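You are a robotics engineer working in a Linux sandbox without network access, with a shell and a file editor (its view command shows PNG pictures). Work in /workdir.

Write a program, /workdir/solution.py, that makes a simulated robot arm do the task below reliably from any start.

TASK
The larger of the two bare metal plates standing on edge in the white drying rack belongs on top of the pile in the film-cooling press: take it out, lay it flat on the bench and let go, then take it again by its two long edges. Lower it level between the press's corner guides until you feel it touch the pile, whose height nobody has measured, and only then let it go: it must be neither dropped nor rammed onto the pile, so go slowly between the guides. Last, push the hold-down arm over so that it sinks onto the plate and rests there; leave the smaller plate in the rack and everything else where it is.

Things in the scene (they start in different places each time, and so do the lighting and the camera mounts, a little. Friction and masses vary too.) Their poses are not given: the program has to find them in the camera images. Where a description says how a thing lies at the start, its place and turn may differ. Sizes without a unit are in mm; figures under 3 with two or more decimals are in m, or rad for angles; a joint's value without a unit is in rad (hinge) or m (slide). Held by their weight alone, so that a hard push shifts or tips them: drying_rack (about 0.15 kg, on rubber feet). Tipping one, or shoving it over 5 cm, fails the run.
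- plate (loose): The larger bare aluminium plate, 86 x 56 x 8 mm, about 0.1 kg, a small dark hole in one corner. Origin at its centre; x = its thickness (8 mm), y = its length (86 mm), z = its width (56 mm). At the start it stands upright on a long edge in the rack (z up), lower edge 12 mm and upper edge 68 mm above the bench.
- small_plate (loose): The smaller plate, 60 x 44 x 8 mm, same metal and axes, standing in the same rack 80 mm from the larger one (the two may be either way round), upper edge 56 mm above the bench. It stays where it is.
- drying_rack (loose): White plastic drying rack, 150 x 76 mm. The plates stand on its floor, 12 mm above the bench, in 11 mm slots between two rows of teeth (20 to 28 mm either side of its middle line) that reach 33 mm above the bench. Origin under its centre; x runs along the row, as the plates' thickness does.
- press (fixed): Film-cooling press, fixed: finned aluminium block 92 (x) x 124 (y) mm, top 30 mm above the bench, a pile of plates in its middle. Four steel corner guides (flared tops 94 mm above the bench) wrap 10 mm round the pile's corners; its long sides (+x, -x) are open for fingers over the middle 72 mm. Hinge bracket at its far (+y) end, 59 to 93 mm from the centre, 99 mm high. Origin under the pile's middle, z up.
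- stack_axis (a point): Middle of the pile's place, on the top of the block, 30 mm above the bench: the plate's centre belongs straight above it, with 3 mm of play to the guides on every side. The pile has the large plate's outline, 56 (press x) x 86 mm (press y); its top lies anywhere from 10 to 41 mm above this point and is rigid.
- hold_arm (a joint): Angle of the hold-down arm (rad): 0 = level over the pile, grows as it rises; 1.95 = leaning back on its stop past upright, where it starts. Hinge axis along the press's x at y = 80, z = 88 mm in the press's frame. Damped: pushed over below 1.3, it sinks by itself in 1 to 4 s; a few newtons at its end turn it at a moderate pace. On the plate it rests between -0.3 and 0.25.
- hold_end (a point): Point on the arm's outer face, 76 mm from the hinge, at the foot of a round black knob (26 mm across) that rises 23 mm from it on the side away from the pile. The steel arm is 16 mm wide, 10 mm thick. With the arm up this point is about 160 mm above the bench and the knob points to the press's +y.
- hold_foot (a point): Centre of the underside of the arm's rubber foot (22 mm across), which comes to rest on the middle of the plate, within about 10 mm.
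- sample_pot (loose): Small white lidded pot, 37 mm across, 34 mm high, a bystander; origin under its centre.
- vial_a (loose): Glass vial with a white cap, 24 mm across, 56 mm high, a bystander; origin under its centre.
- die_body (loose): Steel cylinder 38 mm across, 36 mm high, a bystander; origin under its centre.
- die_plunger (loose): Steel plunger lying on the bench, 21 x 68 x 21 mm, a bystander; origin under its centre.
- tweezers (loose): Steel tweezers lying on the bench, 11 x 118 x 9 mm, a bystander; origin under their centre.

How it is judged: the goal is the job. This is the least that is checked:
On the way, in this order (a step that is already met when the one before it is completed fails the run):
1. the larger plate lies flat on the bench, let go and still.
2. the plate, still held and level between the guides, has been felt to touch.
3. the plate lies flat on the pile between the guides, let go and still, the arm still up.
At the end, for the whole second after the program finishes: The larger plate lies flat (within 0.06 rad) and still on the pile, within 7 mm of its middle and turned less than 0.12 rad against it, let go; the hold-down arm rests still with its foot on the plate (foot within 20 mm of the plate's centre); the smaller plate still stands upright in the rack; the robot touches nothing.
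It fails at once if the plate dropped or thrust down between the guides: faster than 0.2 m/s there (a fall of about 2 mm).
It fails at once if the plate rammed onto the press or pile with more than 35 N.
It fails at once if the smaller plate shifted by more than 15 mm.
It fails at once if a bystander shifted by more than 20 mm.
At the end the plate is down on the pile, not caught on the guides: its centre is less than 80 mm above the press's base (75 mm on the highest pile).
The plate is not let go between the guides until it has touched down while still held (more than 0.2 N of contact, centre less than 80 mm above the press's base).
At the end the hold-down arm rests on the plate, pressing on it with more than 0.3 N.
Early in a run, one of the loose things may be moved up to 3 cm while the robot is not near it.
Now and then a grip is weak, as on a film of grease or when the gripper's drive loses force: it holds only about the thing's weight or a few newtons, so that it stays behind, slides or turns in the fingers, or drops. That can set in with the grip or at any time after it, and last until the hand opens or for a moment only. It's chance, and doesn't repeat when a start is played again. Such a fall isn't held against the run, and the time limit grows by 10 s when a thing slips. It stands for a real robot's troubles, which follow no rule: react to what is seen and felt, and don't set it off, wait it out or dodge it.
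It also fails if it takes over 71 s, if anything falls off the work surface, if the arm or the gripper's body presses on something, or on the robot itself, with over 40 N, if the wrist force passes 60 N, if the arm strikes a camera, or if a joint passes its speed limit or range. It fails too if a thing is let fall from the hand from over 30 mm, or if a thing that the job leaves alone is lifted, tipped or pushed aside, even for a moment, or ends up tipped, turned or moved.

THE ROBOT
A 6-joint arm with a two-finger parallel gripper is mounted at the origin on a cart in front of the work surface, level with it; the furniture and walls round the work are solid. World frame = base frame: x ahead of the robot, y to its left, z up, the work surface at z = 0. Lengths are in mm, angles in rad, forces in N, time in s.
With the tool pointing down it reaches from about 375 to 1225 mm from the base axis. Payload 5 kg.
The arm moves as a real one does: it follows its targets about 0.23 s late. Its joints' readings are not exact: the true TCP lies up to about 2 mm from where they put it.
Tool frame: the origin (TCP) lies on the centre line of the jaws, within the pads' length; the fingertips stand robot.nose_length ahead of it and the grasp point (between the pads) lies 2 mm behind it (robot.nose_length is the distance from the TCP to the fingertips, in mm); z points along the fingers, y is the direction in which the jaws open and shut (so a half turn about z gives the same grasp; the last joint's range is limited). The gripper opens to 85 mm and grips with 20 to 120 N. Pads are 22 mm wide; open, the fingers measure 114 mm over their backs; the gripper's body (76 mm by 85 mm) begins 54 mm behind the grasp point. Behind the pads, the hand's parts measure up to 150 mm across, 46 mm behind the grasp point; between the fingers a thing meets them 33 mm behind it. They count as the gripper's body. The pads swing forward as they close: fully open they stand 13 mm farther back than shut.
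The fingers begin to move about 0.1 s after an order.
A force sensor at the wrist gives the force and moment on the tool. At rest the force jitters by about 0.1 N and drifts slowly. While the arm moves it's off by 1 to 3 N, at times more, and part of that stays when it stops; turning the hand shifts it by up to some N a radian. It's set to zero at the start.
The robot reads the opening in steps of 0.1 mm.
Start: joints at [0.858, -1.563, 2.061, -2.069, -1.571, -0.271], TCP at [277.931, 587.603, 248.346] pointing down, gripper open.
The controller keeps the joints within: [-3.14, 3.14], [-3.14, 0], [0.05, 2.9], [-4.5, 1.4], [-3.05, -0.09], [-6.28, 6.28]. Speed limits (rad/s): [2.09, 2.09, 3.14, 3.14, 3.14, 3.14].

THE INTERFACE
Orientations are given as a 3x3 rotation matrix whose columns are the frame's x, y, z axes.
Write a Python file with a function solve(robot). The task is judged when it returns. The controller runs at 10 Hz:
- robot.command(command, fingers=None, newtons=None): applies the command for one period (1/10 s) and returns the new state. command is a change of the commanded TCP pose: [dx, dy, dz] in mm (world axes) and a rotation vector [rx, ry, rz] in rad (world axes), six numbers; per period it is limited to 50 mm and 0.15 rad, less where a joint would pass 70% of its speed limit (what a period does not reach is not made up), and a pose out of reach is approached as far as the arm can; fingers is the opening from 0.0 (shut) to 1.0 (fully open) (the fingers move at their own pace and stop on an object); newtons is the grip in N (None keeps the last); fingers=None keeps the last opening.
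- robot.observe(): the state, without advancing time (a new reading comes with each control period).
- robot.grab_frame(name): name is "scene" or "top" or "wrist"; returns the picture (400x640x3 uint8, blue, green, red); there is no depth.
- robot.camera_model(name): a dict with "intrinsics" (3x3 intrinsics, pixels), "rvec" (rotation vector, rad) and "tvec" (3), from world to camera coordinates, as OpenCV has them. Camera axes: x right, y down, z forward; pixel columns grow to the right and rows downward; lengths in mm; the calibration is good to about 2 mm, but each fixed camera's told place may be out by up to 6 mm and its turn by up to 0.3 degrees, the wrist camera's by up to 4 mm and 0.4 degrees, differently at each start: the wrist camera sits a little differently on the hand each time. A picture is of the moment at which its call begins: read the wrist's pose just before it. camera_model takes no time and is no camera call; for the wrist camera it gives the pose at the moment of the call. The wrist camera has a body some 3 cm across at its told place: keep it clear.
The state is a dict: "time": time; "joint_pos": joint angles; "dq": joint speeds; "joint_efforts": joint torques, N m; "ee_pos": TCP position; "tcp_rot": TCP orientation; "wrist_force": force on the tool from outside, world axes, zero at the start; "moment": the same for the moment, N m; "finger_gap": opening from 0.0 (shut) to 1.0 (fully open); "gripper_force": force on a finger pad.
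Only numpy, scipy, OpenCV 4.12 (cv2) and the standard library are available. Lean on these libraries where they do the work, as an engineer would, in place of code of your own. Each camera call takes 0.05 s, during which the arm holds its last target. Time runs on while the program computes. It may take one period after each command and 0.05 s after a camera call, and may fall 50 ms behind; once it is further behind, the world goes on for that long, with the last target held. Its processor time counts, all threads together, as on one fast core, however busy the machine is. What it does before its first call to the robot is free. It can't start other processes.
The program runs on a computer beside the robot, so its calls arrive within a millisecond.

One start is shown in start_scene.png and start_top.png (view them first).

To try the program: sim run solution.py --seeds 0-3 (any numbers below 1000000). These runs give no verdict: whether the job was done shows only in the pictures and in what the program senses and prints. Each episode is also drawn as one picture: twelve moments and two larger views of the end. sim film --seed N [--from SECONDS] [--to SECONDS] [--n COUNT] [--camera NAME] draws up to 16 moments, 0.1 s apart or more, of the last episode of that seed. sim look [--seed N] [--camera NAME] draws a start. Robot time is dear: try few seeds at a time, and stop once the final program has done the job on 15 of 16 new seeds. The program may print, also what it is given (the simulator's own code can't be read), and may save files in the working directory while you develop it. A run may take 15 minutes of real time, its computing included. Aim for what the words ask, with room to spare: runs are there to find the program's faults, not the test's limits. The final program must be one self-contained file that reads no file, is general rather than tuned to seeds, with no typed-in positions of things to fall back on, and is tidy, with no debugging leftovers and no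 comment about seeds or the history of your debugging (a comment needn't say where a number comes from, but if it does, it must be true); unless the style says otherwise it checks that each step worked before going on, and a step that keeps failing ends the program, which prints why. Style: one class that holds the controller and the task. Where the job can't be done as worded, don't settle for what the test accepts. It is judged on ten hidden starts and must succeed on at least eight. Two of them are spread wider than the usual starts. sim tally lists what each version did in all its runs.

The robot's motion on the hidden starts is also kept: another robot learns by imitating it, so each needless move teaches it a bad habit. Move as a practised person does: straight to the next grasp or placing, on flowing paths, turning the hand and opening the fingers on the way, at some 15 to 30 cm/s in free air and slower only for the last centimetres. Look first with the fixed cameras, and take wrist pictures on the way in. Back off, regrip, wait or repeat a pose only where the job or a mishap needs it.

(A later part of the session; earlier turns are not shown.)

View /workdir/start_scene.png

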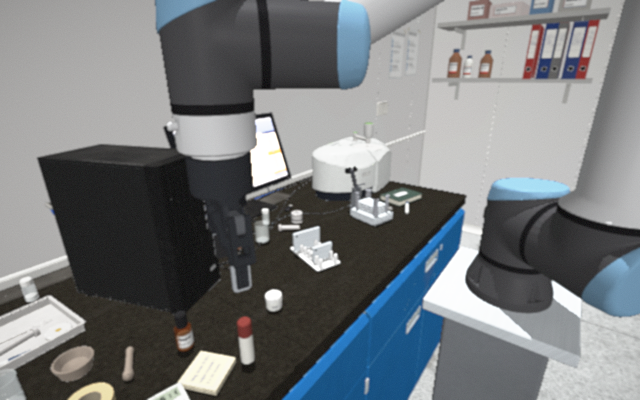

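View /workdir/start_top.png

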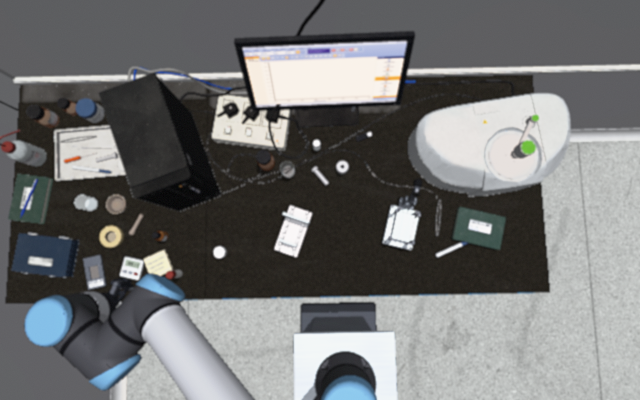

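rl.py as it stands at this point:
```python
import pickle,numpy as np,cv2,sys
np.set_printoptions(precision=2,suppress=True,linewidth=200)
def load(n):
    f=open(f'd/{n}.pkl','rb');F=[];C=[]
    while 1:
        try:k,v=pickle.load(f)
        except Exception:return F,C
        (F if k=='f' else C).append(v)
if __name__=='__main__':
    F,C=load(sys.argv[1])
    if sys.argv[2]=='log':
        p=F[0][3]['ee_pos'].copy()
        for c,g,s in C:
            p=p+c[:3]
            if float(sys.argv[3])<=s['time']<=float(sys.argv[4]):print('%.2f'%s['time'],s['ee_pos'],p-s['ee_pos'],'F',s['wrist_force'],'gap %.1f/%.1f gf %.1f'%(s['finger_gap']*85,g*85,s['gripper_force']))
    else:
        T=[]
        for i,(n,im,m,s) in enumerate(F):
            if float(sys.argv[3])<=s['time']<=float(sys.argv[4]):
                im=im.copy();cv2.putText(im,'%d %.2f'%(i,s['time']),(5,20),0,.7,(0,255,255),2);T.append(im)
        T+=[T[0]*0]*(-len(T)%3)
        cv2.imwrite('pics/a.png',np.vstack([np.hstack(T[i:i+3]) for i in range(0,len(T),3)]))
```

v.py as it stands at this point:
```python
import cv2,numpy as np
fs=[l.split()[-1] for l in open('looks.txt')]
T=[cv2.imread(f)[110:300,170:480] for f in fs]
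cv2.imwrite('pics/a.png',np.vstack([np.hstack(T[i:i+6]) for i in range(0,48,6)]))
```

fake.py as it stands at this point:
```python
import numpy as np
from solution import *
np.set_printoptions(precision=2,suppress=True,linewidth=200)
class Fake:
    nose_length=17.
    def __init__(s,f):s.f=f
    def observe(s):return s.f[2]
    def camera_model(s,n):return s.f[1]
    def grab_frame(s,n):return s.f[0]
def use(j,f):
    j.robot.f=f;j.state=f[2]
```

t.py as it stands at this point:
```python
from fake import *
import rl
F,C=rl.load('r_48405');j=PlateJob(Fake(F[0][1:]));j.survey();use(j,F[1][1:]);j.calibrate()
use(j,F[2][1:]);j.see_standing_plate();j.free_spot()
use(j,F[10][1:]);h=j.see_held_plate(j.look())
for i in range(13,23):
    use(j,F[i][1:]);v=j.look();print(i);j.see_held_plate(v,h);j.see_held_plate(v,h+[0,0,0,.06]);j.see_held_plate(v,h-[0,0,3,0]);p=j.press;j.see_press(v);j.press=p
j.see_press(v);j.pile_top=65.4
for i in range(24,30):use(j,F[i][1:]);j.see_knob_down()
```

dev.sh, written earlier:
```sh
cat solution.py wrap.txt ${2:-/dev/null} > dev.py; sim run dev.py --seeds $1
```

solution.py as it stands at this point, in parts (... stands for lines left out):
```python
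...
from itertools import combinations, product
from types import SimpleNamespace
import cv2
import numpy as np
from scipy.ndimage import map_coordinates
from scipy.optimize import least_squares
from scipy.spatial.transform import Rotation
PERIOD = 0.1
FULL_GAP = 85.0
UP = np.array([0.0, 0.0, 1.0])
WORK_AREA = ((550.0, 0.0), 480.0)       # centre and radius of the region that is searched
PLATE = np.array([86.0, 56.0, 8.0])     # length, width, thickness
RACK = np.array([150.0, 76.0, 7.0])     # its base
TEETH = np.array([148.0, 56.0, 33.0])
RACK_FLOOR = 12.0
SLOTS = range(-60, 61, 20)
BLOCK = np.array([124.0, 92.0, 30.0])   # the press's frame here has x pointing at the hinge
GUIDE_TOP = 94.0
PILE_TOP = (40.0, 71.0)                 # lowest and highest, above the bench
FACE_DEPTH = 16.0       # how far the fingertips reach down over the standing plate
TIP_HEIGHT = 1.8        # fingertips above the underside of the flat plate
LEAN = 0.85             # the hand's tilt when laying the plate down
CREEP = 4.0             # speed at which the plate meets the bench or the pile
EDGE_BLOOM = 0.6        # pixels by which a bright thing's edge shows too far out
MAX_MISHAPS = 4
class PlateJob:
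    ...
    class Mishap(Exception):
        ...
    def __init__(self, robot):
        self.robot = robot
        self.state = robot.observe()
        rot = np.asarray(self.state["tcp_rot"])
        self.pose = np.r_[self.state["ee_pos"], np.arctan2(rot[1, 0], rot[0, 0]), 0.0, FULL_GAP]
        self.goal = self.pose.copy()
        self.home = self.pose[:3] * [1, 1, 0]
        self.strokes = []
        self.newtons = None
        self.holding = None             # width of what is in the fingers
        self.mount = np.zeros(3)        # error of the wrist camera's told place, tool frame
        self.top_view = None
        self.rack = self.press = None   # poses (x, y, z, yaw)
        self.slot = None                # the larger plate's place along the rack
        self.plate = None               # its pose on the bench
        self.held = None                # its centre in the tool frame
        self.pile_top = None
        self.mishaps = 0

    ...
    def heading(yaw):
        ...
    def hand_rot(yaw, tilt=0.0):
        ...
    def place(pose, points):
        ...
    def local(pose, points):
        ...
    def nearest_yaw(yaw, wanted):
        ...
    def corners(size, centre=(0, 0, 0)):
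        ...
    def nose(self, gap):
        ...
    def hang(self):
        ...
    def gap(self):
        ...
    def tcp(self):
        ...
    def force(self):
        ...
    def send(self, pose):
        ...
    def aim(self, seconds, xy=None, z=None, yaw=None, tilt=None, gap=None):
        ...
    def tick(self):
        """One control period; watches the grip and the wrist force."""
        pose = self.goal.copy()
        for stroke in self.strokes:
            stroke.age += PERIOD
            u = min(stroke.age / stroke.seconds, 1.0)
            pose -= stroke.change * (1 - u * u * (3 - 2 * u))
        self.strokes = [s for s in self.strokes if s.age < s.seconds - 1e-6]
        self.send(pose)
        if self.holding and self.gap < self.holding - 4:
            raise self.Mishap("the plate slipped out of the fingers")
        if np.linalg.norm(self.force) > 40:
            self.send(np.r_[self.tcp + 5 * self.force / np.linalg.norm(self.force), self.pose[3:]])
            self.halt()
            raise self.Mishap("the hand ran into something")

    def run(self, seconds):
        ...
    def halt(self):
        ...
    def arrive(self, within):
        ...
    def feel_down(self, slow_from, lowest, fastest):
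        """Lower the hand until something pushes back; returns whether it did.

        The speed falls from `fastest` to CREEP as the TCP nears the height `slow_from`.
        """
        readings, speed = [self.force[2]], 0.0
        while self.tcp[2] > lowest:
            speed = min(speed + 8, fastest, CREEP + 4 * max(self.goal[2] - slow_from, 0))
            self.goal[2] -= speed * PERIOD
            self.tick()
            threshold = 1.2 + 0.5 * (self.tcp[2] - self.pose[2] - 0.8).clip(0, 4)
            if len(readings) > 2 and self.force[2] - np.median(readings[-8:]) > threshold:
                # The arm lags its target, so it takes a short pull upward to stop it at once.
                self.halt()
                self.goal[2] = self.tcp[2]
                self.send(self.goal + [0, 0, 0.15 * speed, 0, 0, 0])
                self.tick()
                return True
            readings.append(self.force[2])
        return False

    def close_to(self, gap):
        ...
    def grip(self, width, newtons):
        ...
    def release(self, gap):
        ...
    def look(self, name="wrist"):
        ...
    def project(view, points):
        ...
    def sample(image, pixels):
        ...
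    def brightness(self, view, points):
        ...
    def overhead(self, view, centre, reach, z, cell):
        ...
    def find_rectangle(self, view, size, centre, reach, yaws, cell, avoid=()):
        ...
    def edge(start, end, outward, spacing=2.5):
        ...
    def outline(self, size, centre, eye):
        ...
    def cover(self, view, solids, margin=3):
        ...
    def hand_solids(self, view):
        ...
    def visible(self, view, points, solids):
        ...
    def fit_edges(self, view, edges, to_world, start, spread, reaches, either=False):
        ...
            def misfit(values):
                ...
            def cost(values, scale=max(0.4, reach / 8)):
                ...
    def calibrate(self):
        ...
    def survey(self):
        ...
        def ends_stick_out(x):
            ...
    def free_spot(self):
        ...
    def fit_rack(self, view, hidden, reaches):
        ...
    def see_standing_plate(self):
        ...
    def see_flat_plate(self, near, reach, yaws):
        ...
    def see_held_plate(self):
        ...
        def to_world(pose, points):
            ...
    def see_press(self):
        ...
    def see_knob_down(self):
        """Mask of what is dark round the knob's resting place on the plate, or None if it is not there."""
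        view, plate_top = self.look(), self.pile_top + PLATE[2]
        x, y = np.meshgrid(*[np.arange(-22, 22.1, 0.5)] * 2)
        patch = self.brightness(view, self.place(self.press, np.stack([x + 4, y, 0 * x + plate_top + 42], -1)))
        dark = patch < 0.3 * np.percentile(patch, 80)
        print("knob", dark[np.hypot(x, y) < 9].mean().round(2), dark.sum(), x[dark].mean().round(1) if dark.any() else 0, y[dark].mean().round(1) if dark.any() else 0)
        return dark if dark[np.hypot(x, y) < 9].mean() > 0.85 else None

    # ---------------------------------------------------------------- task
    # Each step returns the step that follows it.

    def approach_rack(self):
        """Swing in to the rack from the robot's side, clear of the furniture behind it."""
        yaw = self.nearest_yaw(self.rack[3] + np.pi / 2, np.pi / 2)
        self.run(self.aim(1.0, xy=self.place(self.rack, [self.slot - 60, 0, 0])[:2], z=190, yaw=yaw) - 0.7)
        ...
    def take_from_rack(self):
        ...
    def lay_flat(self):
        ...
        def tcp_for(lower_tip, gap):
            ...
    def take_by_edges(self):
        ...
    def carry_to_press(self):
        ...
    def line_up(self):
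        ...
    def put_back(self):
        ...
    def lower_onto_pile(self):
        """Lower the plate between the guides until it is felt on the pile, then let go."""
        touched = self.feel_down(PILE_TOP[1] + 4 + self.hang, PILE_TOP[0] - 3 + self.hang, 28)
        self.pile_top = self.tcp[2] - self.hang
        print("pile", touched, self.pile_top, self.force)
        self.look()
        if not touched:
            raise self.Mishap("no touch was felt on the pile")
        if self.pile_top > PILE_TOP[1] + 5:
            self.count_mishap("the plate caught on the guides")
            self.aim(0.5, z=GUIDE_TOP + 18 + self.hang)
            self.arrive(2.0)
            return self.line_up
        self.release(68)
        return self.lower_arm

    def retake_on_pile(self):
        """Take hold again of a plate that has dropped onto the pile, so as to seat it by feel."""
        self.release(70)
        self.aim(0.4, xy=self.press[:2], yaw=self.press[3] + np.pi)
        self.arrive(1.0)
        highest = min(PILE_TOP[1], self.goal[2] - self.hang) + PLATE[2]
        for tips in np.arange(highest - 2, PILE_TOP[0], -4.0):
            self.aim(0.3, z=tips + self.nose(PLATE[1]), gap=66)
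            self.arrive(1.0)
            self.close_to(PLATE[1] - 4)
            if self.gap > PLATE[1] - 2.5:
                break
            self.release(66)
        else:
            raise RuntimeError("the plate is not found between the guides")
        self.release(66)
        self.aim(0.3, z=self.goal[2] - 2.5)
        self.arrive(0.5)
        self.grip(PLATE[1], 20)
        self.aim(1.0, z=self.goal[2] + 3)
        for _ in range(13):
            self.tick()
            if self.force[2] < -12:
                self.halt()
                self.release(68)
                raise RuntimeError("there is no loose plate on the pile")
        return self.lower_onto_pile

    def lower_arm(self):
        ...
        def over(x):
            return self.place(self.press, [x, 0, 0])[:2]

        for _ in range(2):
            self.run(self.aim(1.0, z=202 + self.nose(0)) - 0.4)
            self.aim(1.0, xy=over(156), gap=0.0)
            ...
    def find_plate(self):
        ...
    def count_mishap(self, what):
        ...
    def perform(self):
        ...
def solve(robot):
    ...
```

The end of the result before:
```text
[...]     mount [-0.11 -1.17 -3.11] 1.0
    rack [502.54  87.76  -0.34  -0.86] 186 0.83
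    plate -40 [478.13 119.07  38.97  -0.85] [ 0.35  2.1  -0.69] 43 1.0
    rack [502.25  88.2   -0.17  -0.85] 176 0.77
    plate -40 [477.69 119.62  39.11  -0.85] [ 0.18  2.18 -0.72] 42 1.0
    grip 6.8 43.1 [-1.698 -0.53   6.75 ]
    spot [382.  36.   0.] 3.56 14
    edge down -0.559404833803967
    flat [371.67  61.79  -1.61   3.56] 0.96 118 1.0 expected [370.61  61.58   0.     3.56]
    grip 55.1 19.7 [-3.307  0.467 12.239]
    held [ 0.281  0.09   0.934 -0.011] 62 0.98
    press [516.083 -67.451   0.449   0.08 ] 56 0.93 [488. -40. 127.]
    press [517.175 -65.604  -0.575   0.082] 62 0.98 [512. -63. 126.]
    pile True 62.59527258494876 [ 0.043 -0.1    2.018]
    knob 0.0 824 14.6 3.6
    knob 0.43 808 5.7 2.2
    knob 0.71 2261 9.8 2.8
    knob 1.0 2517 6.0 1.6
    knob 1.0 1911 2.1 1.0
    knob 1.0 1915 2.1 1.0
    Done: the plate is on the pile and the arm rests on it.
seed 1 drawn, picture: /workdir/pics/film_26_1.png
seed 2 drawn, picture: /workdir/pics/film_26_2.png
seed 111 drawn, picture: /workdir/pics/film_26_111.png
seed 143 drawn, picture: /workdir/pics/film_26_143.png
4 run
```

```bash
cd /workdir; cat > v.py <<'E'
import rl,cv2,numpy as np
T=[]
for n in('r_42001','r_53801','r_61713'):
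    F,C=rl.load(n);T.append(np.hstack([F[i][1] for i in(9,11,20)]))
cv2.imwrite('pics/a.png',np.vstack(T))
E
python3 v.py; python3 rl.py r_61713 log 17.5 25 | awk 'NR%1==0'; python3 rl.py r_42001 log 7 10.5
```

View /workdir/pics/a.png

```text
17.55 [ 548.86 -247.65   88.39] [ 0.07 -0.06 -0.87] F [-0.61  0.11 -0.74] gap 55.1/0.0 gf 21.4
17.65 [ 548.85 -247.66   87.95] [ 0.07 -0.05 -0.84] F [-0.56  0.46 -0.68] gap 55.1/0.0 gf 21.4
17.75 [ 548.85 -247.66   87.55] [ 0.07 -0.05 -0.84] F [-0.59  0.34 -0.73] gap 55.1/0.0 gf 21.4
17.85 [ 548.86 -247.67   87.15] [ 0.07 -0.04 -0.83] F [-0.69  0.26 -0.57] gap 55.1/0.0 gf 21.4
17.95 [ 548.85 -247.66   86.73] [ 0.07 -0.05 -0.82] F [-0.52  0.11 -0.5 ] gap 55.1/0.0 gf 21.4
18.05 [ 548.86 -247.66   86.34] [ 0.06 -0.05 -0.83] F [-0.49  0.12 -0.77] gap 55.1/0.0 gf 21.4
18.15 [ 548.87 -247.65   85.95] [ 0.06 -0.06 -0.84] F [-0.78 -0.04 -0.79] gap 55.1/0.0 gf 21.4
18.25 [ 548.86 -247.68   85.55] [ 0.06 -0.03 -0.83] F [-0.58  0.13 -0.77] gap 55.1/0.0 gf 21.4
18.35 [ 548.85 -247.66   85.12] [ 0.07 -0.05 -0.81] F [-0.79  0.34 -0.79] gap 55.1/0.0 gf 21.4
18.45 [ 548.84 -247.67   84.72] [ 0.08 -0.05 -0.81] F [-0.6   0.17 -0.64] gap 55.1/0.0 gf 21.4
18.55 [ 548.85 -247.67   84.33] [ 0.07 -0.05 -0.82] F [-0.56  0.17 -0.65] gap 55.1/0.0 gf 21.4
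18.65 [ 548.85 -247.67   83.94] [ 0.07 -0.04 -0.83] F [-0.54  0.31 -0.74] gap 55.1/0.0 gf 21.4
18.75 [ 548.85 -247.66   83.53] [ 0.07 -0.05 -0.82] F [-0.46  0.18 -0.69] gap 55.1/0.0 gf 21.4
18.85 [ 548.85 -247.68   83.13] [ 0.07 -0.03 -0.82] F [-0.6   0.17 -0.75] gap 55.1/0.0 gf 21.4
18.95 [ 548.85 -247.65   82.72] [ 0.08 -0.06 -0.81] F [-0.34  0.23 -0.75] gap 55.1/0.0 gf 21.4
19.05 [ 548.85 -247.66   82.33] [ 0.07 -0.06 -0.82] F [-0.54  0.14 -0.81] gap 55.1/0.0 gf 21.4
19.15 [ 548.85 -247.68   81.93] [ 0.08 -0.04 -0.82] F [-0.56  0.29 -0.59] gap 55.1/0.0 gf 21.4
19.25 [ 548.87 -247.66   81.54] [ 0.06 -0.05 -0.83] F [-0.42 -0.04 -0.76] gap 55.1/0.0 gf 21.4
19.35 [ 548.85 -247.67   81.13] [ 0.07 -0.04 -0.82] F [-0.76  0.24 -0.56] gap 55.1/0.0 gf 21.4
19.45 [ 548.84 -247.68   80.73] [ 0.08 -0.04 -0.82] F [-0.66  0.12 -0.61] gap 55.1/0.0 gf 21.4
19.55 [ 548.85 -247.66   80.33] [ 0.07 -0.05 -0.82] F [-0.71  0.24 -0.7 ] gap 55.1/0.0 gf 21.4
19.65 [ 548.85 -247.67   79.94] [ 0.08 -0.04 -0.82] F [-0.54  0.17 -0.56] gap 55.1/0.0 gf 21.4
19.75 [ 548.85 -247.66   79.53] [ 0.07 -0.05 -0.81] F [-0.56 -0.   -0.89] gap 55.1/0.0 gf 21.4
19.85 [ 548.86 -247.68   79.14] [ 0.06 -0.03 -0.83] F [-0.81  0.3  -0.68] gap 55.1/0.0 gf 21.4
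19.95 [ 548.89 -247.7    78.77] [ 0.04 -0.01 -0.86] F [-0.82  0.47  2.41] gap 55.1/0.0 gf 21.8
20.05 [ 548.98 -247.76   78.59] [-0.05  0.04  0.79] F [-0.63  0.55  2.47] gap 55.1/0.0 gf 22.1
20.15 [ 548.89 -247.69   78.66] [ 0.04 -0.02  0.11] F [-0.68  0.04 -0.57] gap 55.1/0.0 gf 21.8
20.30 [ 548.85 -247.67   78.73] [ 0.07 -0.04  0.04] F [-0.47  0.07 -0.67] gap 55.1/68.0 gf 21.8
20.40 [ 548.9  -247.69   78.77] [ 0.02 -0.02  0.  ] F [-0.61 -0.05  0.39] gap 67.2/68.0 gf 0.0
20.50 [ 548.87 -247.69   78.95] [ 0.05 -0.02  3.75] F [-0.57 -0.02 -0.06] gap 67.9/68.0 gf 0.0
20.60 [ 548.82 -247.65   80.67] [ 0.1  -0.06 12.69] F [ 0.01  0.27 -0.4 ] gap 67.9/68.0 gf 0.0
20.70 [ 548.79 -247.64   85.92] [ 0.13 -0.07 23.14] F [-0.64 -0.33  0.32] gap 67.9/68.0 gf 0.0
20.80 [ 548.9  -247.73   95.67] [ 0.02  0.01 32.46] F [-0.82  0.5   0.37] gap 67.9/68.0 gf 0.0
20.90 [ 549.07 -247.86  109.58] [-0.15  0.15 39.31] F [-0.66 -0.74  0.45] gap 67.9/68.0 gf 0.0
21.00 [ 549.27 -248.03  126.65] [-0.35  0.31 42.99] F [-0.18 -0.18 -1.05] gap 67.9/68.0 gf 0.0
21.10 [ 549.69 -248.16  145.55] [ 3.59  0.83 43.16] F [-0.38  0.28 -0.52] gap 67.9/66.1 gf 0.0
21.20 [ 551.77 -248.06  164.68] [13.32  1.77 39.74] F [ 0.11 -0.02  0.82] gap 66.1/60.9 gf 0.0
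21.30 [ 557.7  -247.6   182.45] [24.82  2.83 32.62] F [-1.17 -0.27  0.83] gap 61.0/53.3 gf 0.0
21.40 [ 568.45 -246.73  197.32] [35.22  3.82 21.68] F [0.1  0.33 0.65] gap 53.4/44.1 gf 0.0
21.50 [ 583.74 -245.47  207.77] [42.94  4.58 11.23] F [-2.03  0.1   1.69] gap 44.1/34.0 gf 0.0
21.60 [ 602.51 -243.91  213.91] [47.19  5.04  5.09] F [-1.18  0.3   1.28] gap 34.2/23.9 gf 0.0
21.70 [ 623.31 -242.13  216.99] [47.54  5.12  2.01] F [-0.11 -0.23  0.72] gap 24.1/14.7 gf 0.0
21.80 [ 644.45 -240.27  218.42] [43.82  4.78  0.58] F [-1.06  0.03 -0.1 ] gap 14.8/7.1 gf 0.0
21.90 [ 664.17 -238.46  218.87] [35.92  4.01 -3.87] F [ 1.07 -0.77  0.31] gap 7.1/1.9 gf 0.0
22.00 [ 680.6  -236.9   217.37] [ 23.84   2.82 -12.37] F [0.03 0.73 1.29] gap 1.9/0.0 gf 0.0
22.10 [ 692.05 -235.68  212.38] [ 12.39   1.6  -20.38] F [ 0.97 -0.77  0.17] gap 0.0/0.0 gf 0.0
22.20 [ 698.58 -234.93  203.9 ] [  5.86   0.86 -24.9 ] F [-0.75 -0.08  0.4 ] gap 0.0/0.0 gf 0.0
22.30 [ 701.79 -234.53  193.09] [  2.65   0.46 -24.09] F [-1.48  0.51 -0.38] gap 0.0/0.0 gf 0.0
22.40 [ 703.22 -234.3   182.38] [  0.66   0.18 -17.22] F [-0.38  0.72 -1.04] gap 0.0/0.0 gf 0.0
22.50 [ 703.56 -234.18  174.27] [-1.28 -0.08 -8.65] F [ 0.17  0.15 -0.57] gap 0.0/0.0 gf 0.0
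22.60 [ 703.   -234.23  169.69] [-3.23 -0.25 -3.35] F [-0.35  0.46 -0.33] gap 0.0/0.0 gf 0.0
22.70 [ 701.62 -234.29  167.74] [-5.15 -0.48 -0.46] F [-0.22  0.75  0.  ] gap 0.0/0.0 gf 0.0
22.80 [ 699.39 -234.51  167.32] [-6.9  -0.6   1.11] F [-0.28  0.24  0.34] gap 0.0/0.0 gf 0.0
22.90 [ 696.36 -234.77  167.7 ] [-8.39 -0.74  2.03] F [ 0.97  0.02 -0.93] gap 0.0/0.0 gf 1.0
23.00 [ 693.44 -235.19  169.3 ] [-10.42  -0.75   1.85] F [9.23 5.13 8.47] gap 0.0/0.0 gf 4.8
23.10 [ 689.61 -235.74  170.99] [-11.85  -0.66   1.66] F [9.33 3.21 9.65] gap 0.0/0.0 gf 4.9
23.20 [ 684.79 -236.26  172.31] [-12.46  -0.61   1.9 ] F [7.59 1.94 7.54] gap -0.0/0.0 gf 3.9
23.30 [ 679.47 -236.68  173.49] [-12.65  -0.67   2.3 ] F [5.74 0.22 5.28] gap -0.0/0.0 gf 3.0
23.40 [ 673.98 -237.09  174.77] [-12.59  -0.74   2.58] F [4.2  0.21 4.3 ] gap -0.0/0.0 gf 2.3
23.50 [ 668.49 -237.54  176.17] [-12.36  -0.75   2.69] F [3.53 0.18 4.14] gap -0.0/0.0 gf 1.9
23.60 [ 663.13 -237.97  177.64] [-11.96  -0.74   2.63] F [3.24 0.36 3.74] gap -0.0/0.0 gf 2.0
23.70 [ 657.91 -238.44  179.09] [-11.26  -0.68   2.49] F [ 2.03 -0.23  3.12] gap -0.0/0.0 gf 1.6
23.80 [ 652.83 -238.82  180.27] [-10.16  -0.64   2.44] F [ 0.92 -1.03  0.1 ] gap -0.0/0.0 gf 0.9
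23.90 [ 648.15 -239.09  181.31] [-8.78 -0.66  2.35] F [ 0.39 -0.49  0.15] gap -0.0/0.0 gf 0.5
24.00 [ 644.13 -239.37  182.35] [-7.27 -0.59  2.03] F [ 0.25  0.2  -0.59] gap 0.0/0.0 gf 0.3
24.10 [ 640.76 -239.63  183.35] [-5.5  -0.48  2.97] F [-0.19  0.07 -0.4 ] gap 0.0/0.0 gf 0.1
24.20 [ 638.18 -239.85  184.71] [-3.47 -0.31  5.48] F [-0.91  0.4   0.22] gap 0.0/0.0 gf 0.0
24.30 [ 636.48 -239.98  187.03] [-1.77 -0.17  7.97] F [-0.48 -0.04  0.17] gap 0.0/0.0 gf 0.0
24.40 [ 635.54 -240.06  190.43] [-0.83 -0.1   9.39] F [-1.61 -0.02 -0.06] gap 0.0/0.0 gf 0.0
24.50 [ 635.1  -240.12  194.5 ] [-0.39 -0.03  9.02] F [-0.3   0.53  0.2 ] gap 0.0/0.0 gf 0.0
24.60 [ 634.9  -240.15  198.49] [-0.2  -0.    6.51] F [-0.7   0.07  0.25] gap 0.0/0.0 gf 0.0
24.70 [ 634.83 -240.19  201.56] [-0.13  0.04  3.44] F [-0.76  0.24  0.34] gap 0.0/0.0 gf 0.0
24.80 [ 634.76 -240.18  203.34] [-0.06  0.02  1.66] F [-0.68  0.01  0.23] gap 0.0/0.0 gf 0.0
24.90 [ 634.73 -240.17  204.22] [-0.02  0.01  0.78] F [-0.48 -0.07  0.1 ] gap 0.0/0.0 gf 0.0
25.00 [ 634.72 -240.18  204.66] [-0.01  0.03  0.34] F [-0.58  0.31  0.06] gap 0.0/0.0 gf 0.0
7.05 [426.3  132.23 138.2 ] [-9.94 -6.83  1.04] F [ 1.06  1.61 -1.85] gap 6.8/0.0 gf 42.3
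7.15 [421.79 129.04 138.18] [-9.58 -6.46  1.07] F [-0.11  3.18 -1.18] gap 6.8/0.0 gf 42.3
7.25 [417.53 126.03 138.12] [-9.13 -6.04  1.13] F [ 0.15  1.33 -1.73] gap 6.8/0.0 gf 42.3
7.35 [413.58 123.27 138.1 ] [-8.6  -5.59  1.15] F [-1.22  1.15 -1.13] gap 6.8/0.0 gf 42.3
7.45 [409.96 120.75 137.97] [-7.96 -5.11 -0.97] F [ 0.4   1.78 -0.33] gap 6.8/0.0 gf 42.3
7.55 [406.71 118.5  136.93] [-7.23 -4.57 -6.05] F [-0.65  1.01 -1.14] gap 6.8/0.0 gf 42.3
7.65 [403.86 116.56 133.82] [ -6.4   -3.99 -11.95] F [-0.7   0.91 -0.9 ] gap 6.8/0.0 gf 42.3
7.75 [401.41 114.89 128.11] [ -5.41  -3.32 -17.18] F [-0.97  0.49 -0.15] gap 6.8/0.0 gf 42.3
7.85 [399.35 113.52 120.12] [ -4.23  -2.55 -21.1 ] F [-1.45  2.46 -1.42] gap 6.8/0.0 gf 42.3
7.95 [397.71 112.48 110.4 ] [ -2.84  -1.68 -23.29] F [ 0.3   1.98 -0.78] gap 6.8/0.0 gf 42.3
8.05 [396.57 111.77  99.79] [ -1.7   -0.97 -23.63] F [-1.31  2.61 -2.3 ] gap 6.8/0.0 gf 42.3
8.15 [395.89 111.36  89.09] [ -1.02  -0.56 -21.94] F [-0.03  0.89 -1.53] gap 6.8/0.0 gf 42.3
8.25 [395.49 111.12  79.13] [ -0.62  -0.31 -18.09] F [-1.19  1.75 -1.94] gap 6.8/0.0 gf 42.3
8.35 [395.23 110.98  70.82] [ -0.36  -0.17 -12.03] F [-0.81  1.76 -2.  ] gap 6.8/0.0 gf 42.3
8.45 [395.01 110.86  64.97] [-0.13 -0.06 -6.99] F [ 0.12  1.78 -2.18] gap 6.8/0.0 gf 42.3
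8.55 [394.92 110.84  61.43] [-0.05 -0.03 -5.05] F [-0.5   2.01 -1.66] gap 6.8/0.0 gf 42.3
8.65 [394.89 110.81  58.96] [-0.02 -0.01 -4.18] F [-0.6   1.82 -1.65] gap 6.8/0.0 gf 42.3
8.75 [394.86 110.81  56.98] [ 0.02 -0.   -3.79] F [-0.12  1.61 -1.51] gap 6.8/0.0 gf 42.3
8.85 [394.84 110.82  55.21] [ 0.03 -0.01 -3.63] F [-0.24  1.48 -1.5 ] gap 6.8/0.0 gf 42.3
8.95 [394.83 110.81  53.54] [ 0.04 -0.   -3.55] F [-0.51  1.69 -1.7 ] gap 6.8/0.0 gf 42.3
9.05 [394.84 110.8   51.92] [ 0.03  0.   -3.53] F [-0.08  1.6  -1.78] gap 6.8/0.0 gf 42.3
9.15 [394.85 110.81  50.3 ] [ 0.02 -0.01 -3.52] F [-0.23  1.71 -1.26] gap 6.8/0.0 gf 42.3
9.25 [394.86 110.81  48.71] [ 0.02 -0.01 -3.52] F [ 0.02  1.84 -1.33] gap 6.8/0.0 gf 42.3
9.35 [394.85 110.81  47.1 ] [ 0.03 -0.01 -3.51] F [-0.53  1.44 -1.47] gap 6.8/0.0 gf 42.3
9.45 [394.85 110.81  45.52] [ 0.03 -0.   -3.05] F [-0.54  1.83 -1.55] gap 6.8/0.0 gf 42.3
9.55 [394.82 110.8   44.11] [ 0.05  0.   -2.31] F [-0.17  1.98 -1.45] gap 6.8/0.0 gf 42.3
9.65 [394.83 110.8   43.02] [ 0.04  0.   -1.62] F [-0.21  1.48 -1.57] gap 6.8/0.0 gf 42.3
9.75 [394.82 110.8   42.2 ] [ 0.05  0.   -1.21] F [-0.29  1.69 -1.19] gap 6.8/0.0 gf 42.3
9.85 [394.82 110.79  41.61] [ 0.05  0.02 -1.02] F [-0.49  1.65 -1.31] gap 6.8/0.0 gf 42.3
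9.95 [394.84 110.81  41.12] [ 0.04 -0.   -0.93] F [-0.51  1.7  -1.6 ] gap 6.8/0.0 gf 42.3
10.05 [394.83 110.81  40.67] [ 0.05 -0.01 -0.87] F [-0.24  1.87 -1.25] gap 6.8/0.0 gf 42.3
10.15 [394.84 110.79  40.28] [ 0.03  0.01 -0.89] F [-0.67  1.79  0.08] gap 6.8/0.0 gf 42.5
10.25 [394.92 110.79  40.06] [-0.05  0.01  0.83] F [-0.98  1.89  1.83] gap 6.8/0.0 gf 42.7
10.35 [394.91 110.79  40.21] [-0.03  0.01  0.07] F [-0.23  1.35 -0.18] gap 6.8/0.0 gf 42.4
10.45 [394.92 110.82  40.31] [-0.04 -0.01 -0.03] F [-0.1   1.73 -0.71] gap 6.8/6.8 gf 42.4
```

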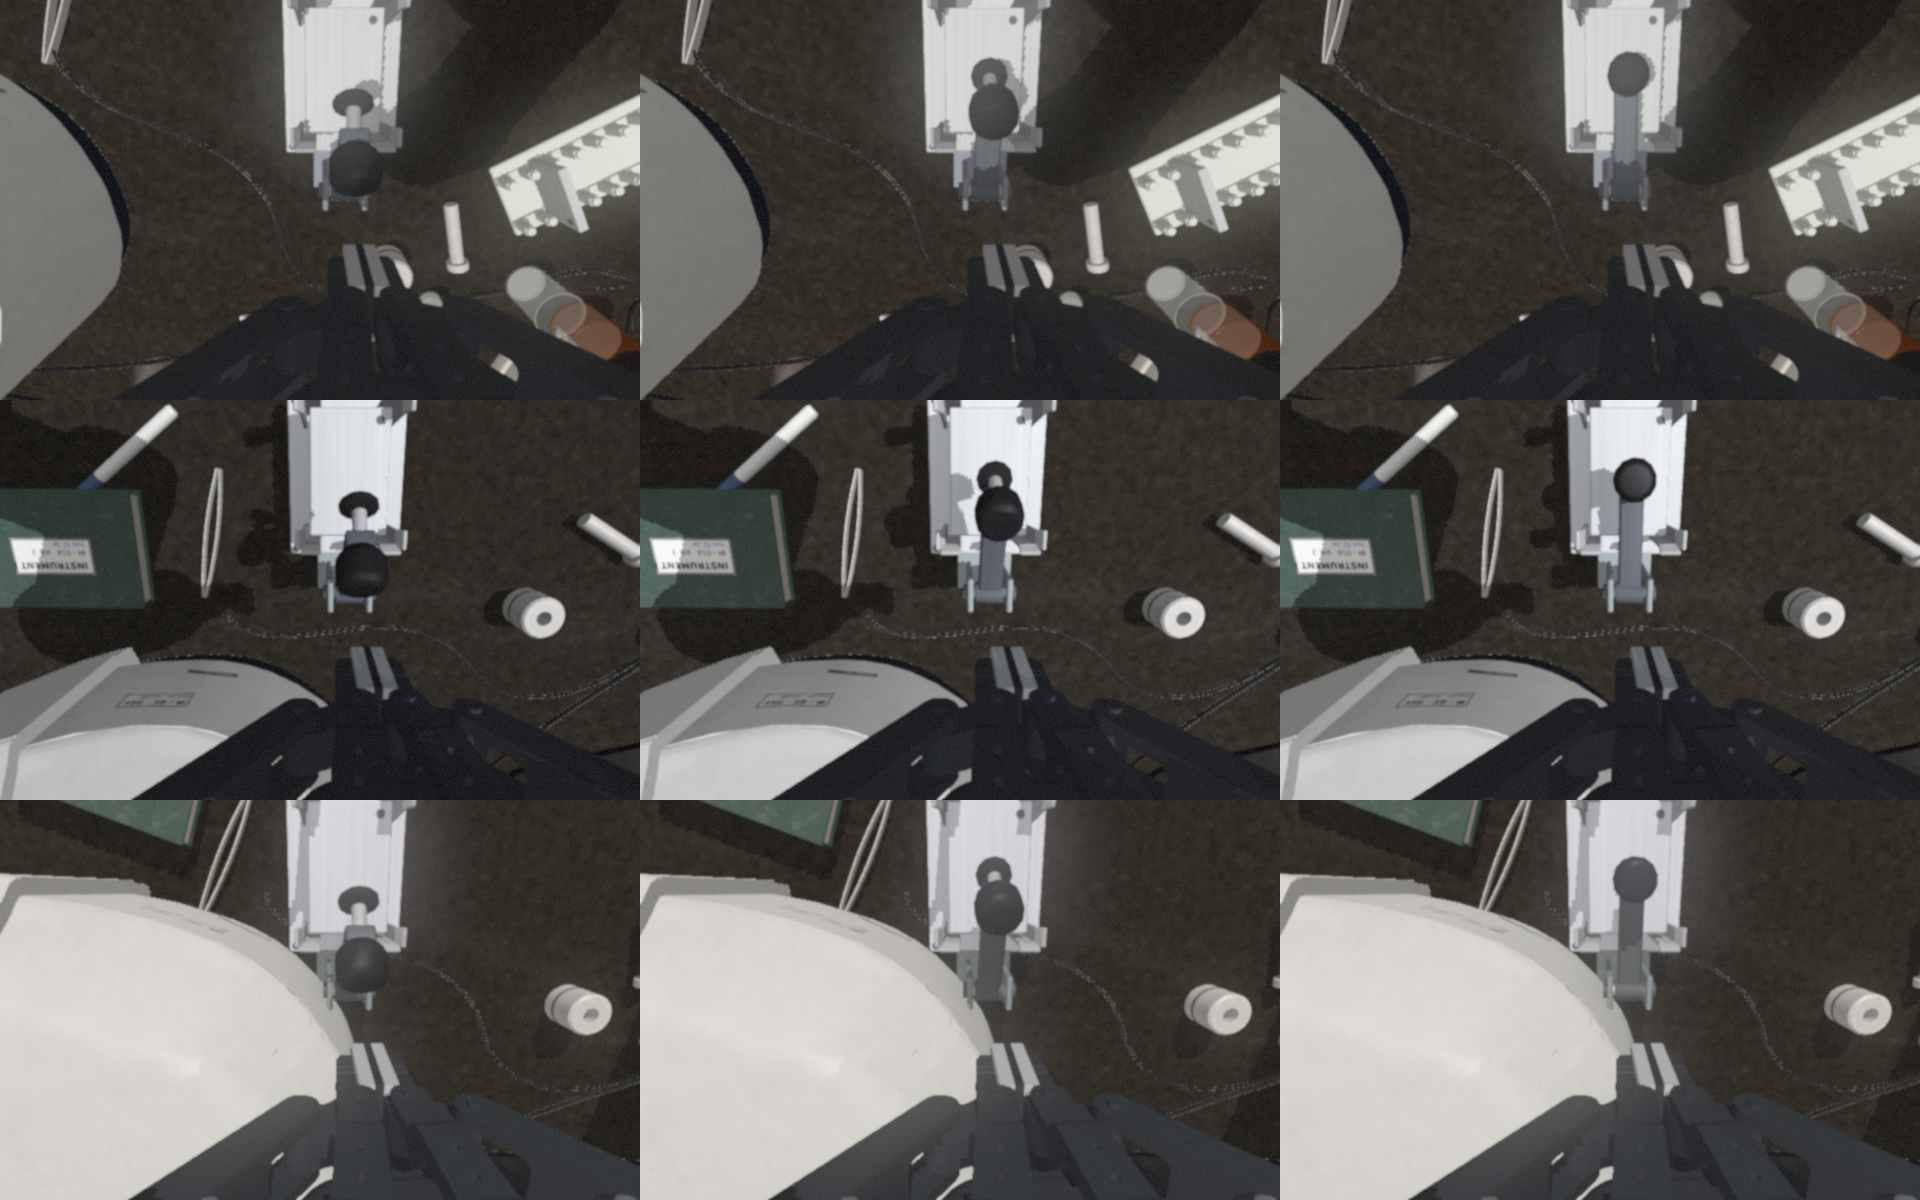

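```bash
cd /workdir; cat > v.py <<'E'
from fake import *
import rl,cv2
R=[]
for n,i in(('r_61713',20),('r_53801',20)):
  F,C=rl.load(n);j=PlateJob(Fake(F[0][1:]));a=j.look('top');use(j,F[i][1:]);b=j.look();T=[]
  for z in(100,125,150,175):
    st=np.arange(-160,160,.7);g=np.stack(np.broadcast_arrays(700-st[:,None],-300-st[None],z*1.),-1)
    A,B=j.brightness(a,g),j.brightness(b,g);T.append(np.dstack([A,B,B]).clip(0,255).astype('u1'))
  R.append(np.hstack(T))
cv2.imwrite('pics/a.png',np.vstack(R))
E
python3 v.py; sim film --seed 111 --from 22.1 --to 22.9 --n 4 --camera scene
```

View /workdir/pics/a.png

```text
picture: /workdir/pics/part_0_111.png
```

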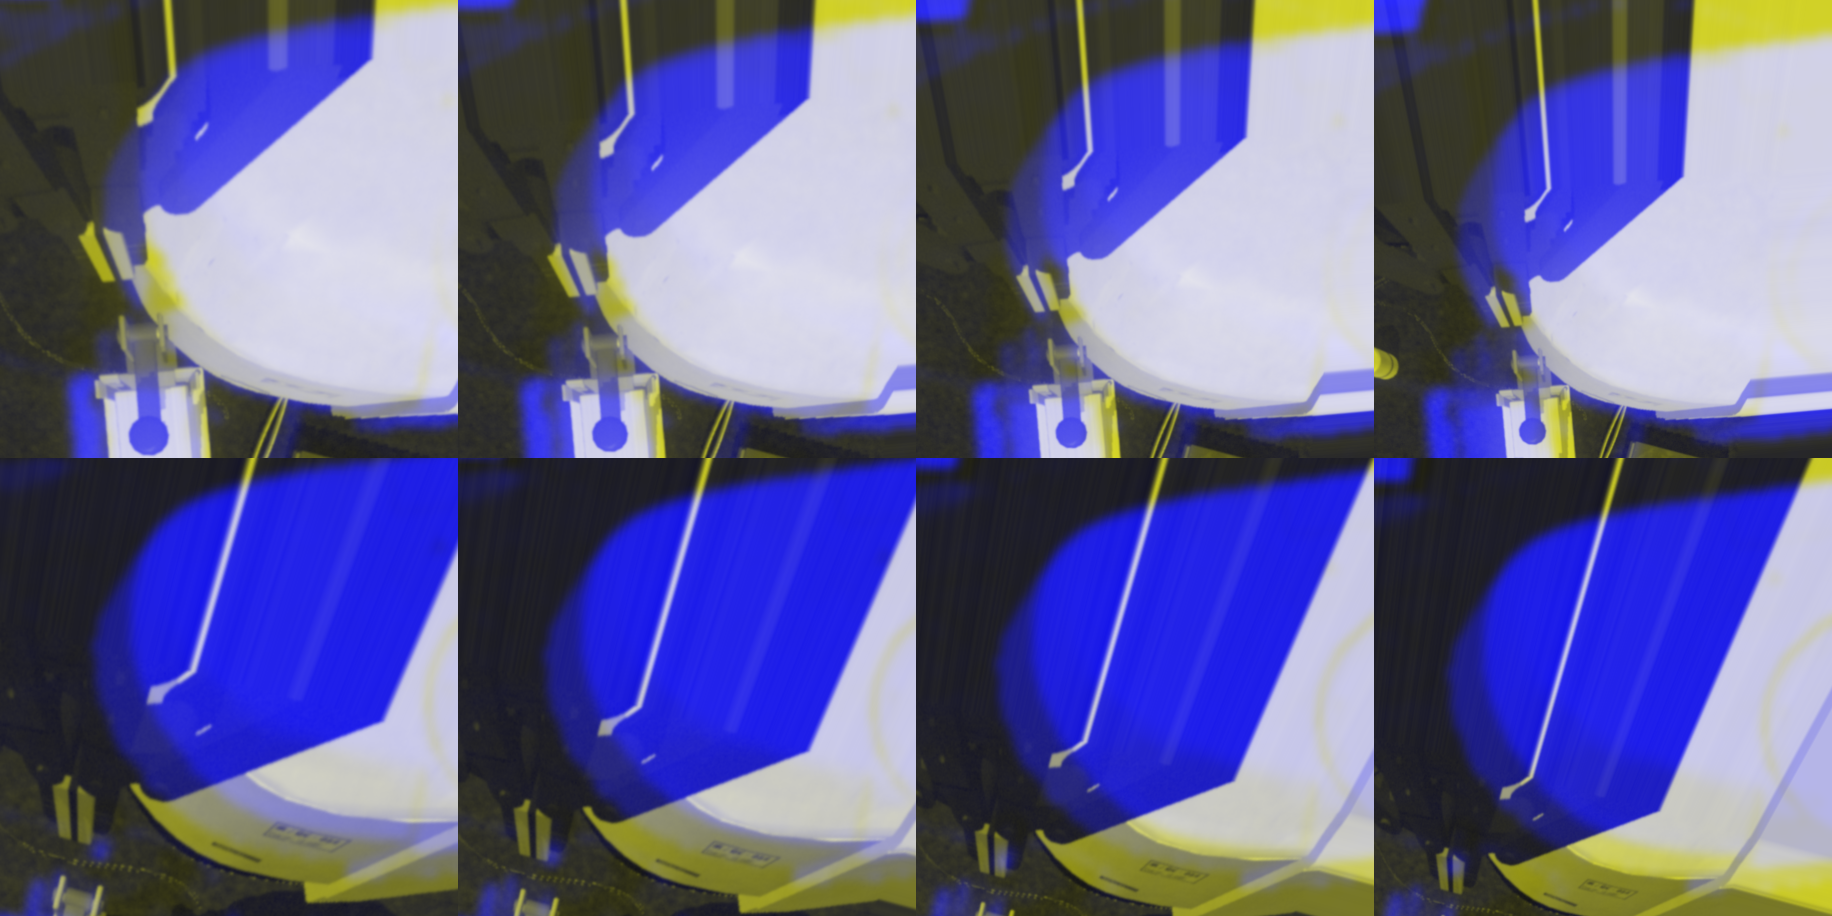

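```bash
cd /workdir; python3 - <<'E'
s=open('solution.py').read()
def cut(a,b,new):
    global s
    i=s.index(a);j=s.index(b,i) if b else len(s);s=s[:i]+new+s[j:]
cut("        dark = patch < 0.3","    # ---------------------------------------------------------------- task",'''        middle = np.hypot(x, y) < 9
        knob, plate = np.percentile(patch[middle], 90), np.percentile(patch, 85)
        print("knob", round(knob / plate, 2), (patch < (knob + plate) / 2 - 0.1 * plate).sum())
        return patch < 0.5 * knob + 0.4 * plate if knob < 0.55 * plate else None

''')
s=s.replace('''self.goal[2] = self.tcp[2]
                self.send(self.goal + [0, 0, 0.15 * speed, 0, 0, 0])
                self.tick()''','''self.goal[2] = self.tcp[2] - 0.1
                self.send(self.goal + [0, 0, 0.12 * speed, 0, 0, 0])
                self.tick()''')
s=s.replace("xy=over(156)","xy=over(154)")
s=s.replace('''        self.release(68)
        return self.lower_arm
''','''        self.release(68)
        self.seated = True
        return self.lower_arm
''').replace("        self.mishaps = 0\n","        self.seated = False\n        self.mishaps = 0\n")
s=s.replace('''        self.halt()
        if np.linalg.norm(self.tcp[:2] - self.press''','''        self.halt()
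        if self.seated:
            return self.lower_arm
        if np.linalg.norm(self.tcp[:2] - self.press''')
open('solution.py','w').write(s)
E
cat > t.py <<'E'
from fake import *
import rl
for n,p,h in(('r_42001',[526.3,-73.7,-1.5,.258],51.1),('r_53801',[473.1,-175.3,0,-.26],59.4),('r_61713',[549,-247.6,-1,.087],64.2)):
    F,C=rl.load(n);j=PlateJob(Fake(F[1][1:]));j.calibrate();j.press=np.array(p);j.pile_top=h;b=None
    for f in F[9:18]:
        use(j,f[1:]);k=j.see_knob_down()
        if k is not None and b is not None:print('   diff',((k!=b).sum()/k.sum()).round(3))
        b=k
E
python3 t.py
cat > inj.txt <<'E'

_cmd=_Rec.command
def _inj(s,c,fingers=None,newtons=None):
    st=s.r.observe();g=st['finger_gap']*85;z=st['ee_pos'][2]
    if not hasattr(s,'n'):s.n=None;s.tg=None
    if s.n is None and fingers==0 and st['gripper_force']>10:
        if s.tg is None or abs(s.w-g)>5:s.tg=st['time'];s.w=g
        if _WHEN(g,z,st['time']-s.tg,st):s.n=3;print('INJECT',round(st['time'],2),st['ee_pos'])
    if s.n:
        s.n-=1;st=dict(_cmd(s,c,(s.w+5)/85,newtons));st['finger_gap']=s.w/85;return st
    return _cmd(s,c,fingers,newtons)
_Rec.command=_inj
E
t(){ (cat inj.txt; echo "_WHEN=lambda g,z,t,s: $2") > i.txt; bash dev.sh $1 i.txt | grep -v -e '^    knob' -e '^    rack' ; }
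t 3 "g<10 and t>0.15"; t 4 "g<10 and t>2.0"; t 5 "g>50 and t>0.25"; t 6 "g>50 and t>3 and z<92"
```

```text
mount [0.68 1.98 0.97] 0.91
knob 1.0 2278
knob 0.99 3170
knob 0.63 3637
knob 0.41 3102
knob 0.44 2748
   diff 0.377
knob 0.43 2755
   diff 0.013
knob 0.43 2747
   diff 0.019
knob 0.44 2744
   diff 0.016
knob 0.43 2747
   diff 0.018
mount [ 2.28 -1.05 -1.4 ] 1.0
knob 0.99 1435
knob 0.99 2218
knob 0.58 3445
knob 0.23 2830
knob 0.34 2669
   diff 0.246
knob 0.34 2669
   diff 0.001
knob 0.34 2669
   diff 0.001
knob 0.34 2670
   diff 0.001
knob 0.34 2669
   diff 0.001
mount [ 0.23 -1.37  0.88] 0.91
knob 1.0 1431
knob 0.99 2106
knob 0.68 2870
knob 0.41 2639
knob 0.42 2482
   diff 0.133
knob 0.42 2482
   diff 0.001
knob 0.42 2483
   diff 0.001
knob 0.42 2483
   diff 0.001
knob 0.42 2480
   diff 0.002
seed 3: ran (36.8 s, 0.05 s of it while the program computed)
  peaks (forces smoothed over 0.04 s; joint_speed as a share of its limit): {'wrist_N': 15.7, 'joint_speed': 0.37}
  printed:
    LOG r_43828
    mount [-1.09 -0.83  1.98] 0.91
    plate 40 [611.88 267.9   38.84  -0.24] [ 0.75  1.52 -0.88] 45 0.82
    plate 40 [611.54 268.18  39.01  -0.24] [ 0.26  1.64 -0.87] 45 1.0
    grip 6.8 43.1 [-1.825 -0.193  5.034]
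    spot [430.  36.   0.] 3.14 41
    INJECT 4.35 [611.667 268.187  69.666]
    Mishap at 4.8 s: the plate slipped out of the fingers.
    plate 40 [611.73 268.18  39.22  -0.24] [ 0.5   1.72 -0.7 ] 43 0.93
    plate 40 [611.81 268.18  39.25  -0.24] [ 0.58  1.75 -0.65] 43 0.93
    plate 40 [611.75 268.23  39.25  -0.24] [ 0.54  1.79 -0.69] 43 0.93
    grip 6.8 43.0 [-1.463 -0.568  4.959]
    spot [430.  36.   0.] 3.14 41
    edge down -0.9490808875776793
    flat [431.17  63.64  -2.19   3.14] 0.98 118 1.0 expected [430.    64.     0.     3.14]
    grip 55.1 19.8 [-3.614  0.416 11.267]
    held [0.46  0.046 1.475 0.001] 70 0.99
    press [ 526.422 -121.694    0.169    0.041] 61 0.9 [508. -88. 127.]
    press [ 527.327 -121.481   -0.628    0.041] 54 1.0 [ 523. -120.  126.]
    pile True 44.72457028381001 [ 0.134 -0.263  0.643]
    Done: the plate is on the pile and the arm rests on it.
seed 3 drawn, picture: /workdir/pics/film_27_3.png
1 run
seed 4: ran (27.25 s)
  peaks (forces smoothed over 0.04 s; joint_speed as a share of its limit): {'wrist_N': 16.02, 'joint_speed': 0.35}
  printed:
    LOG r_45476
    mount [-1.71 -0.71 -1.97] 0.91
    plate -40 [477.47 134.51  39.27  -0.32] [ 0.01  1.19 -0.33] 41 0.66
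    plate -40 [477.04 133.83  38.57  -0.31] [ 0.06  0.25 -0.87] 44 0.84
    grip 6.8 43.1 [-1.899 -0.224  6.938]
    spot [382.  12.   0.] 3.42 19
    INJECT 6.4 [428.309  96.203 138.428]
    Mishap at 6.9 s: the plate slipped out of the fingers.
    flat [417.47  21.02  -4.09   2.52] 0.83 118 1.0 expected [400.69  74.03 138.03]
    flat [416.75  21.19  -3.79   2.52] 0.93 118 1.0 expected [417.47  21.02  -4.09   2.52]
    grip 55.1 19.8 [-2.579  1.051 13.392]
    held [ 0.389  0.082  2.464 -0.012] 61 1.0
    press [ 524.104 -101.77     0.008   -0.26 ] 52 0.56 [496. -76. 127.]
    press [ 525.647 -102.21    -0.99    -0.262] 55 0.98 [513. -97. 126.]
    press [ 525.839 -102.178   -1.315   -0.26 ] 53 1.0 [ 517. -100.  126.]
    pile True 59.37148430087896 [ 0.955 -0.284 -1.034]
    Done: the plate is on the pile and the arm rests on it.
seed 4 drawn, picture: /workdir/pics/film_28_4.png
1 run
seed 5: ran (38.65 s, 0.05 s of it while the program computed)
  peaks (forces smoothed over 0.04 s; joint_speed as a share of its limit): {'wrist_N': 13.7, 'joint_speed': 0.52}
  printed:
    LOG r_44736
    mount [-3.39 -1.5  -1.85] 0.98
    plate 40 [496.15  97.53  39.24   0.5 ] [ 0.4   2.72 -0.51] 43 0.74
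    plate 40 [495.84  97.43  39.41   0.5 ] [ 0.18  2.69 -0.44] 44 0.82
    grip 6.8 43.1 [-1.686  0.247  5.766]
    spot [ 346. -192.    0.] 3.0 20
    edge down -0.6430654658243498
    flat [ 351.17 -165.17   -2.22    3.  ] 0.96 118 1.0 expected [ 349.9  -164.27    0.      3.  ]
    grip 55.1 19.8 [-1.918  1.325 11.393]
    INJECT 13.4 [ 351.062 -165.061   16.753]
    held [ 5.307  1.486  1.253 -0.015] 60 0.58
    The plate has shifted in the fingers; setting it down.
    Mishap at 13.9 s: the plate slipped out of the fingers.
    flat [ 351.09 -165.94   -2.35    2.99] 0.93 118 1.0 expected [ 351.87 -166.06   89.49]
    flat [ 351.04 -165.73   -2.23    3.  ] 0.95 118 1.0 expected [ 351.09 -165.94   -2.35    2.99]
    grip 55.1 19.6 [-1.882  1.555 13.571]
    held [ 0.038  0.368  1.52  -0.   ] 60 0.98
    press [ 522.033 -205.615   -0.651   -0.143] 55 1.0 [ 516. -204.  126.]
    press [ 522.069 -205.549   -0.54    -0.142] 56 1.0 [ 520. -205.  126.]
    pile True 43.70193899010155 [ 0.155 -1.19   2.633]
    Done: the plate is on the pile and the arm rests on it.
seed 5 drawn, picture: /workdir/pics/film_29_5.png
1 run
seed 6: ran (24.95 s)
  peaks (forces smoothed over 0.04 s; joint_speed as a share of its limit): {'wrist_N': 13.0, 'joint_speed': 0.36}
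  printed:
    LOG r_15124
    mount [-0.77 -1.9   2.87] 0.98
    plate 40 [475.39 310.52  39.37   0.22] [ 0.54  2.49 -0.54] 41 0.93
    plate 40 [475.12 310.39  39.37   0.23] [ 0.23  2.23 -0.64] 43 0.91
    grip 6.8 43.1 [-1.974 -0.38   5.731]
    spot [418.  24.   0.] 3.0 36
    edge down -0.6533090061642213
    flat [422.35  51.16  -1.51   3.  ] 0.95 118 1.0 expected [421.9   51.73   0.     3.  ]
    grip 55.1 19.9 [-3.507 -0.009 10.901]
    held [ 0.012  0.149  1.383 -0.005] 70 1.0
    press [ 557.601 -214.787   -0.363   -0.084] 57 0.93 [ 543. -179.  127.]
    press [ 558.615 -214.811   -0.766   -0.085] 55 1.0 [ 558. -211.  126.]
    INJECT 16.3 [ 558.501 -214.883   91.023]
    pile True 73.98152890569277 [-0.358 -1.171  4.095]
    Done: the plate is on the pile and the arm rests on it.
seed 6 drawn, picture: /workdir/pics/film_30_6.png
1 run
```

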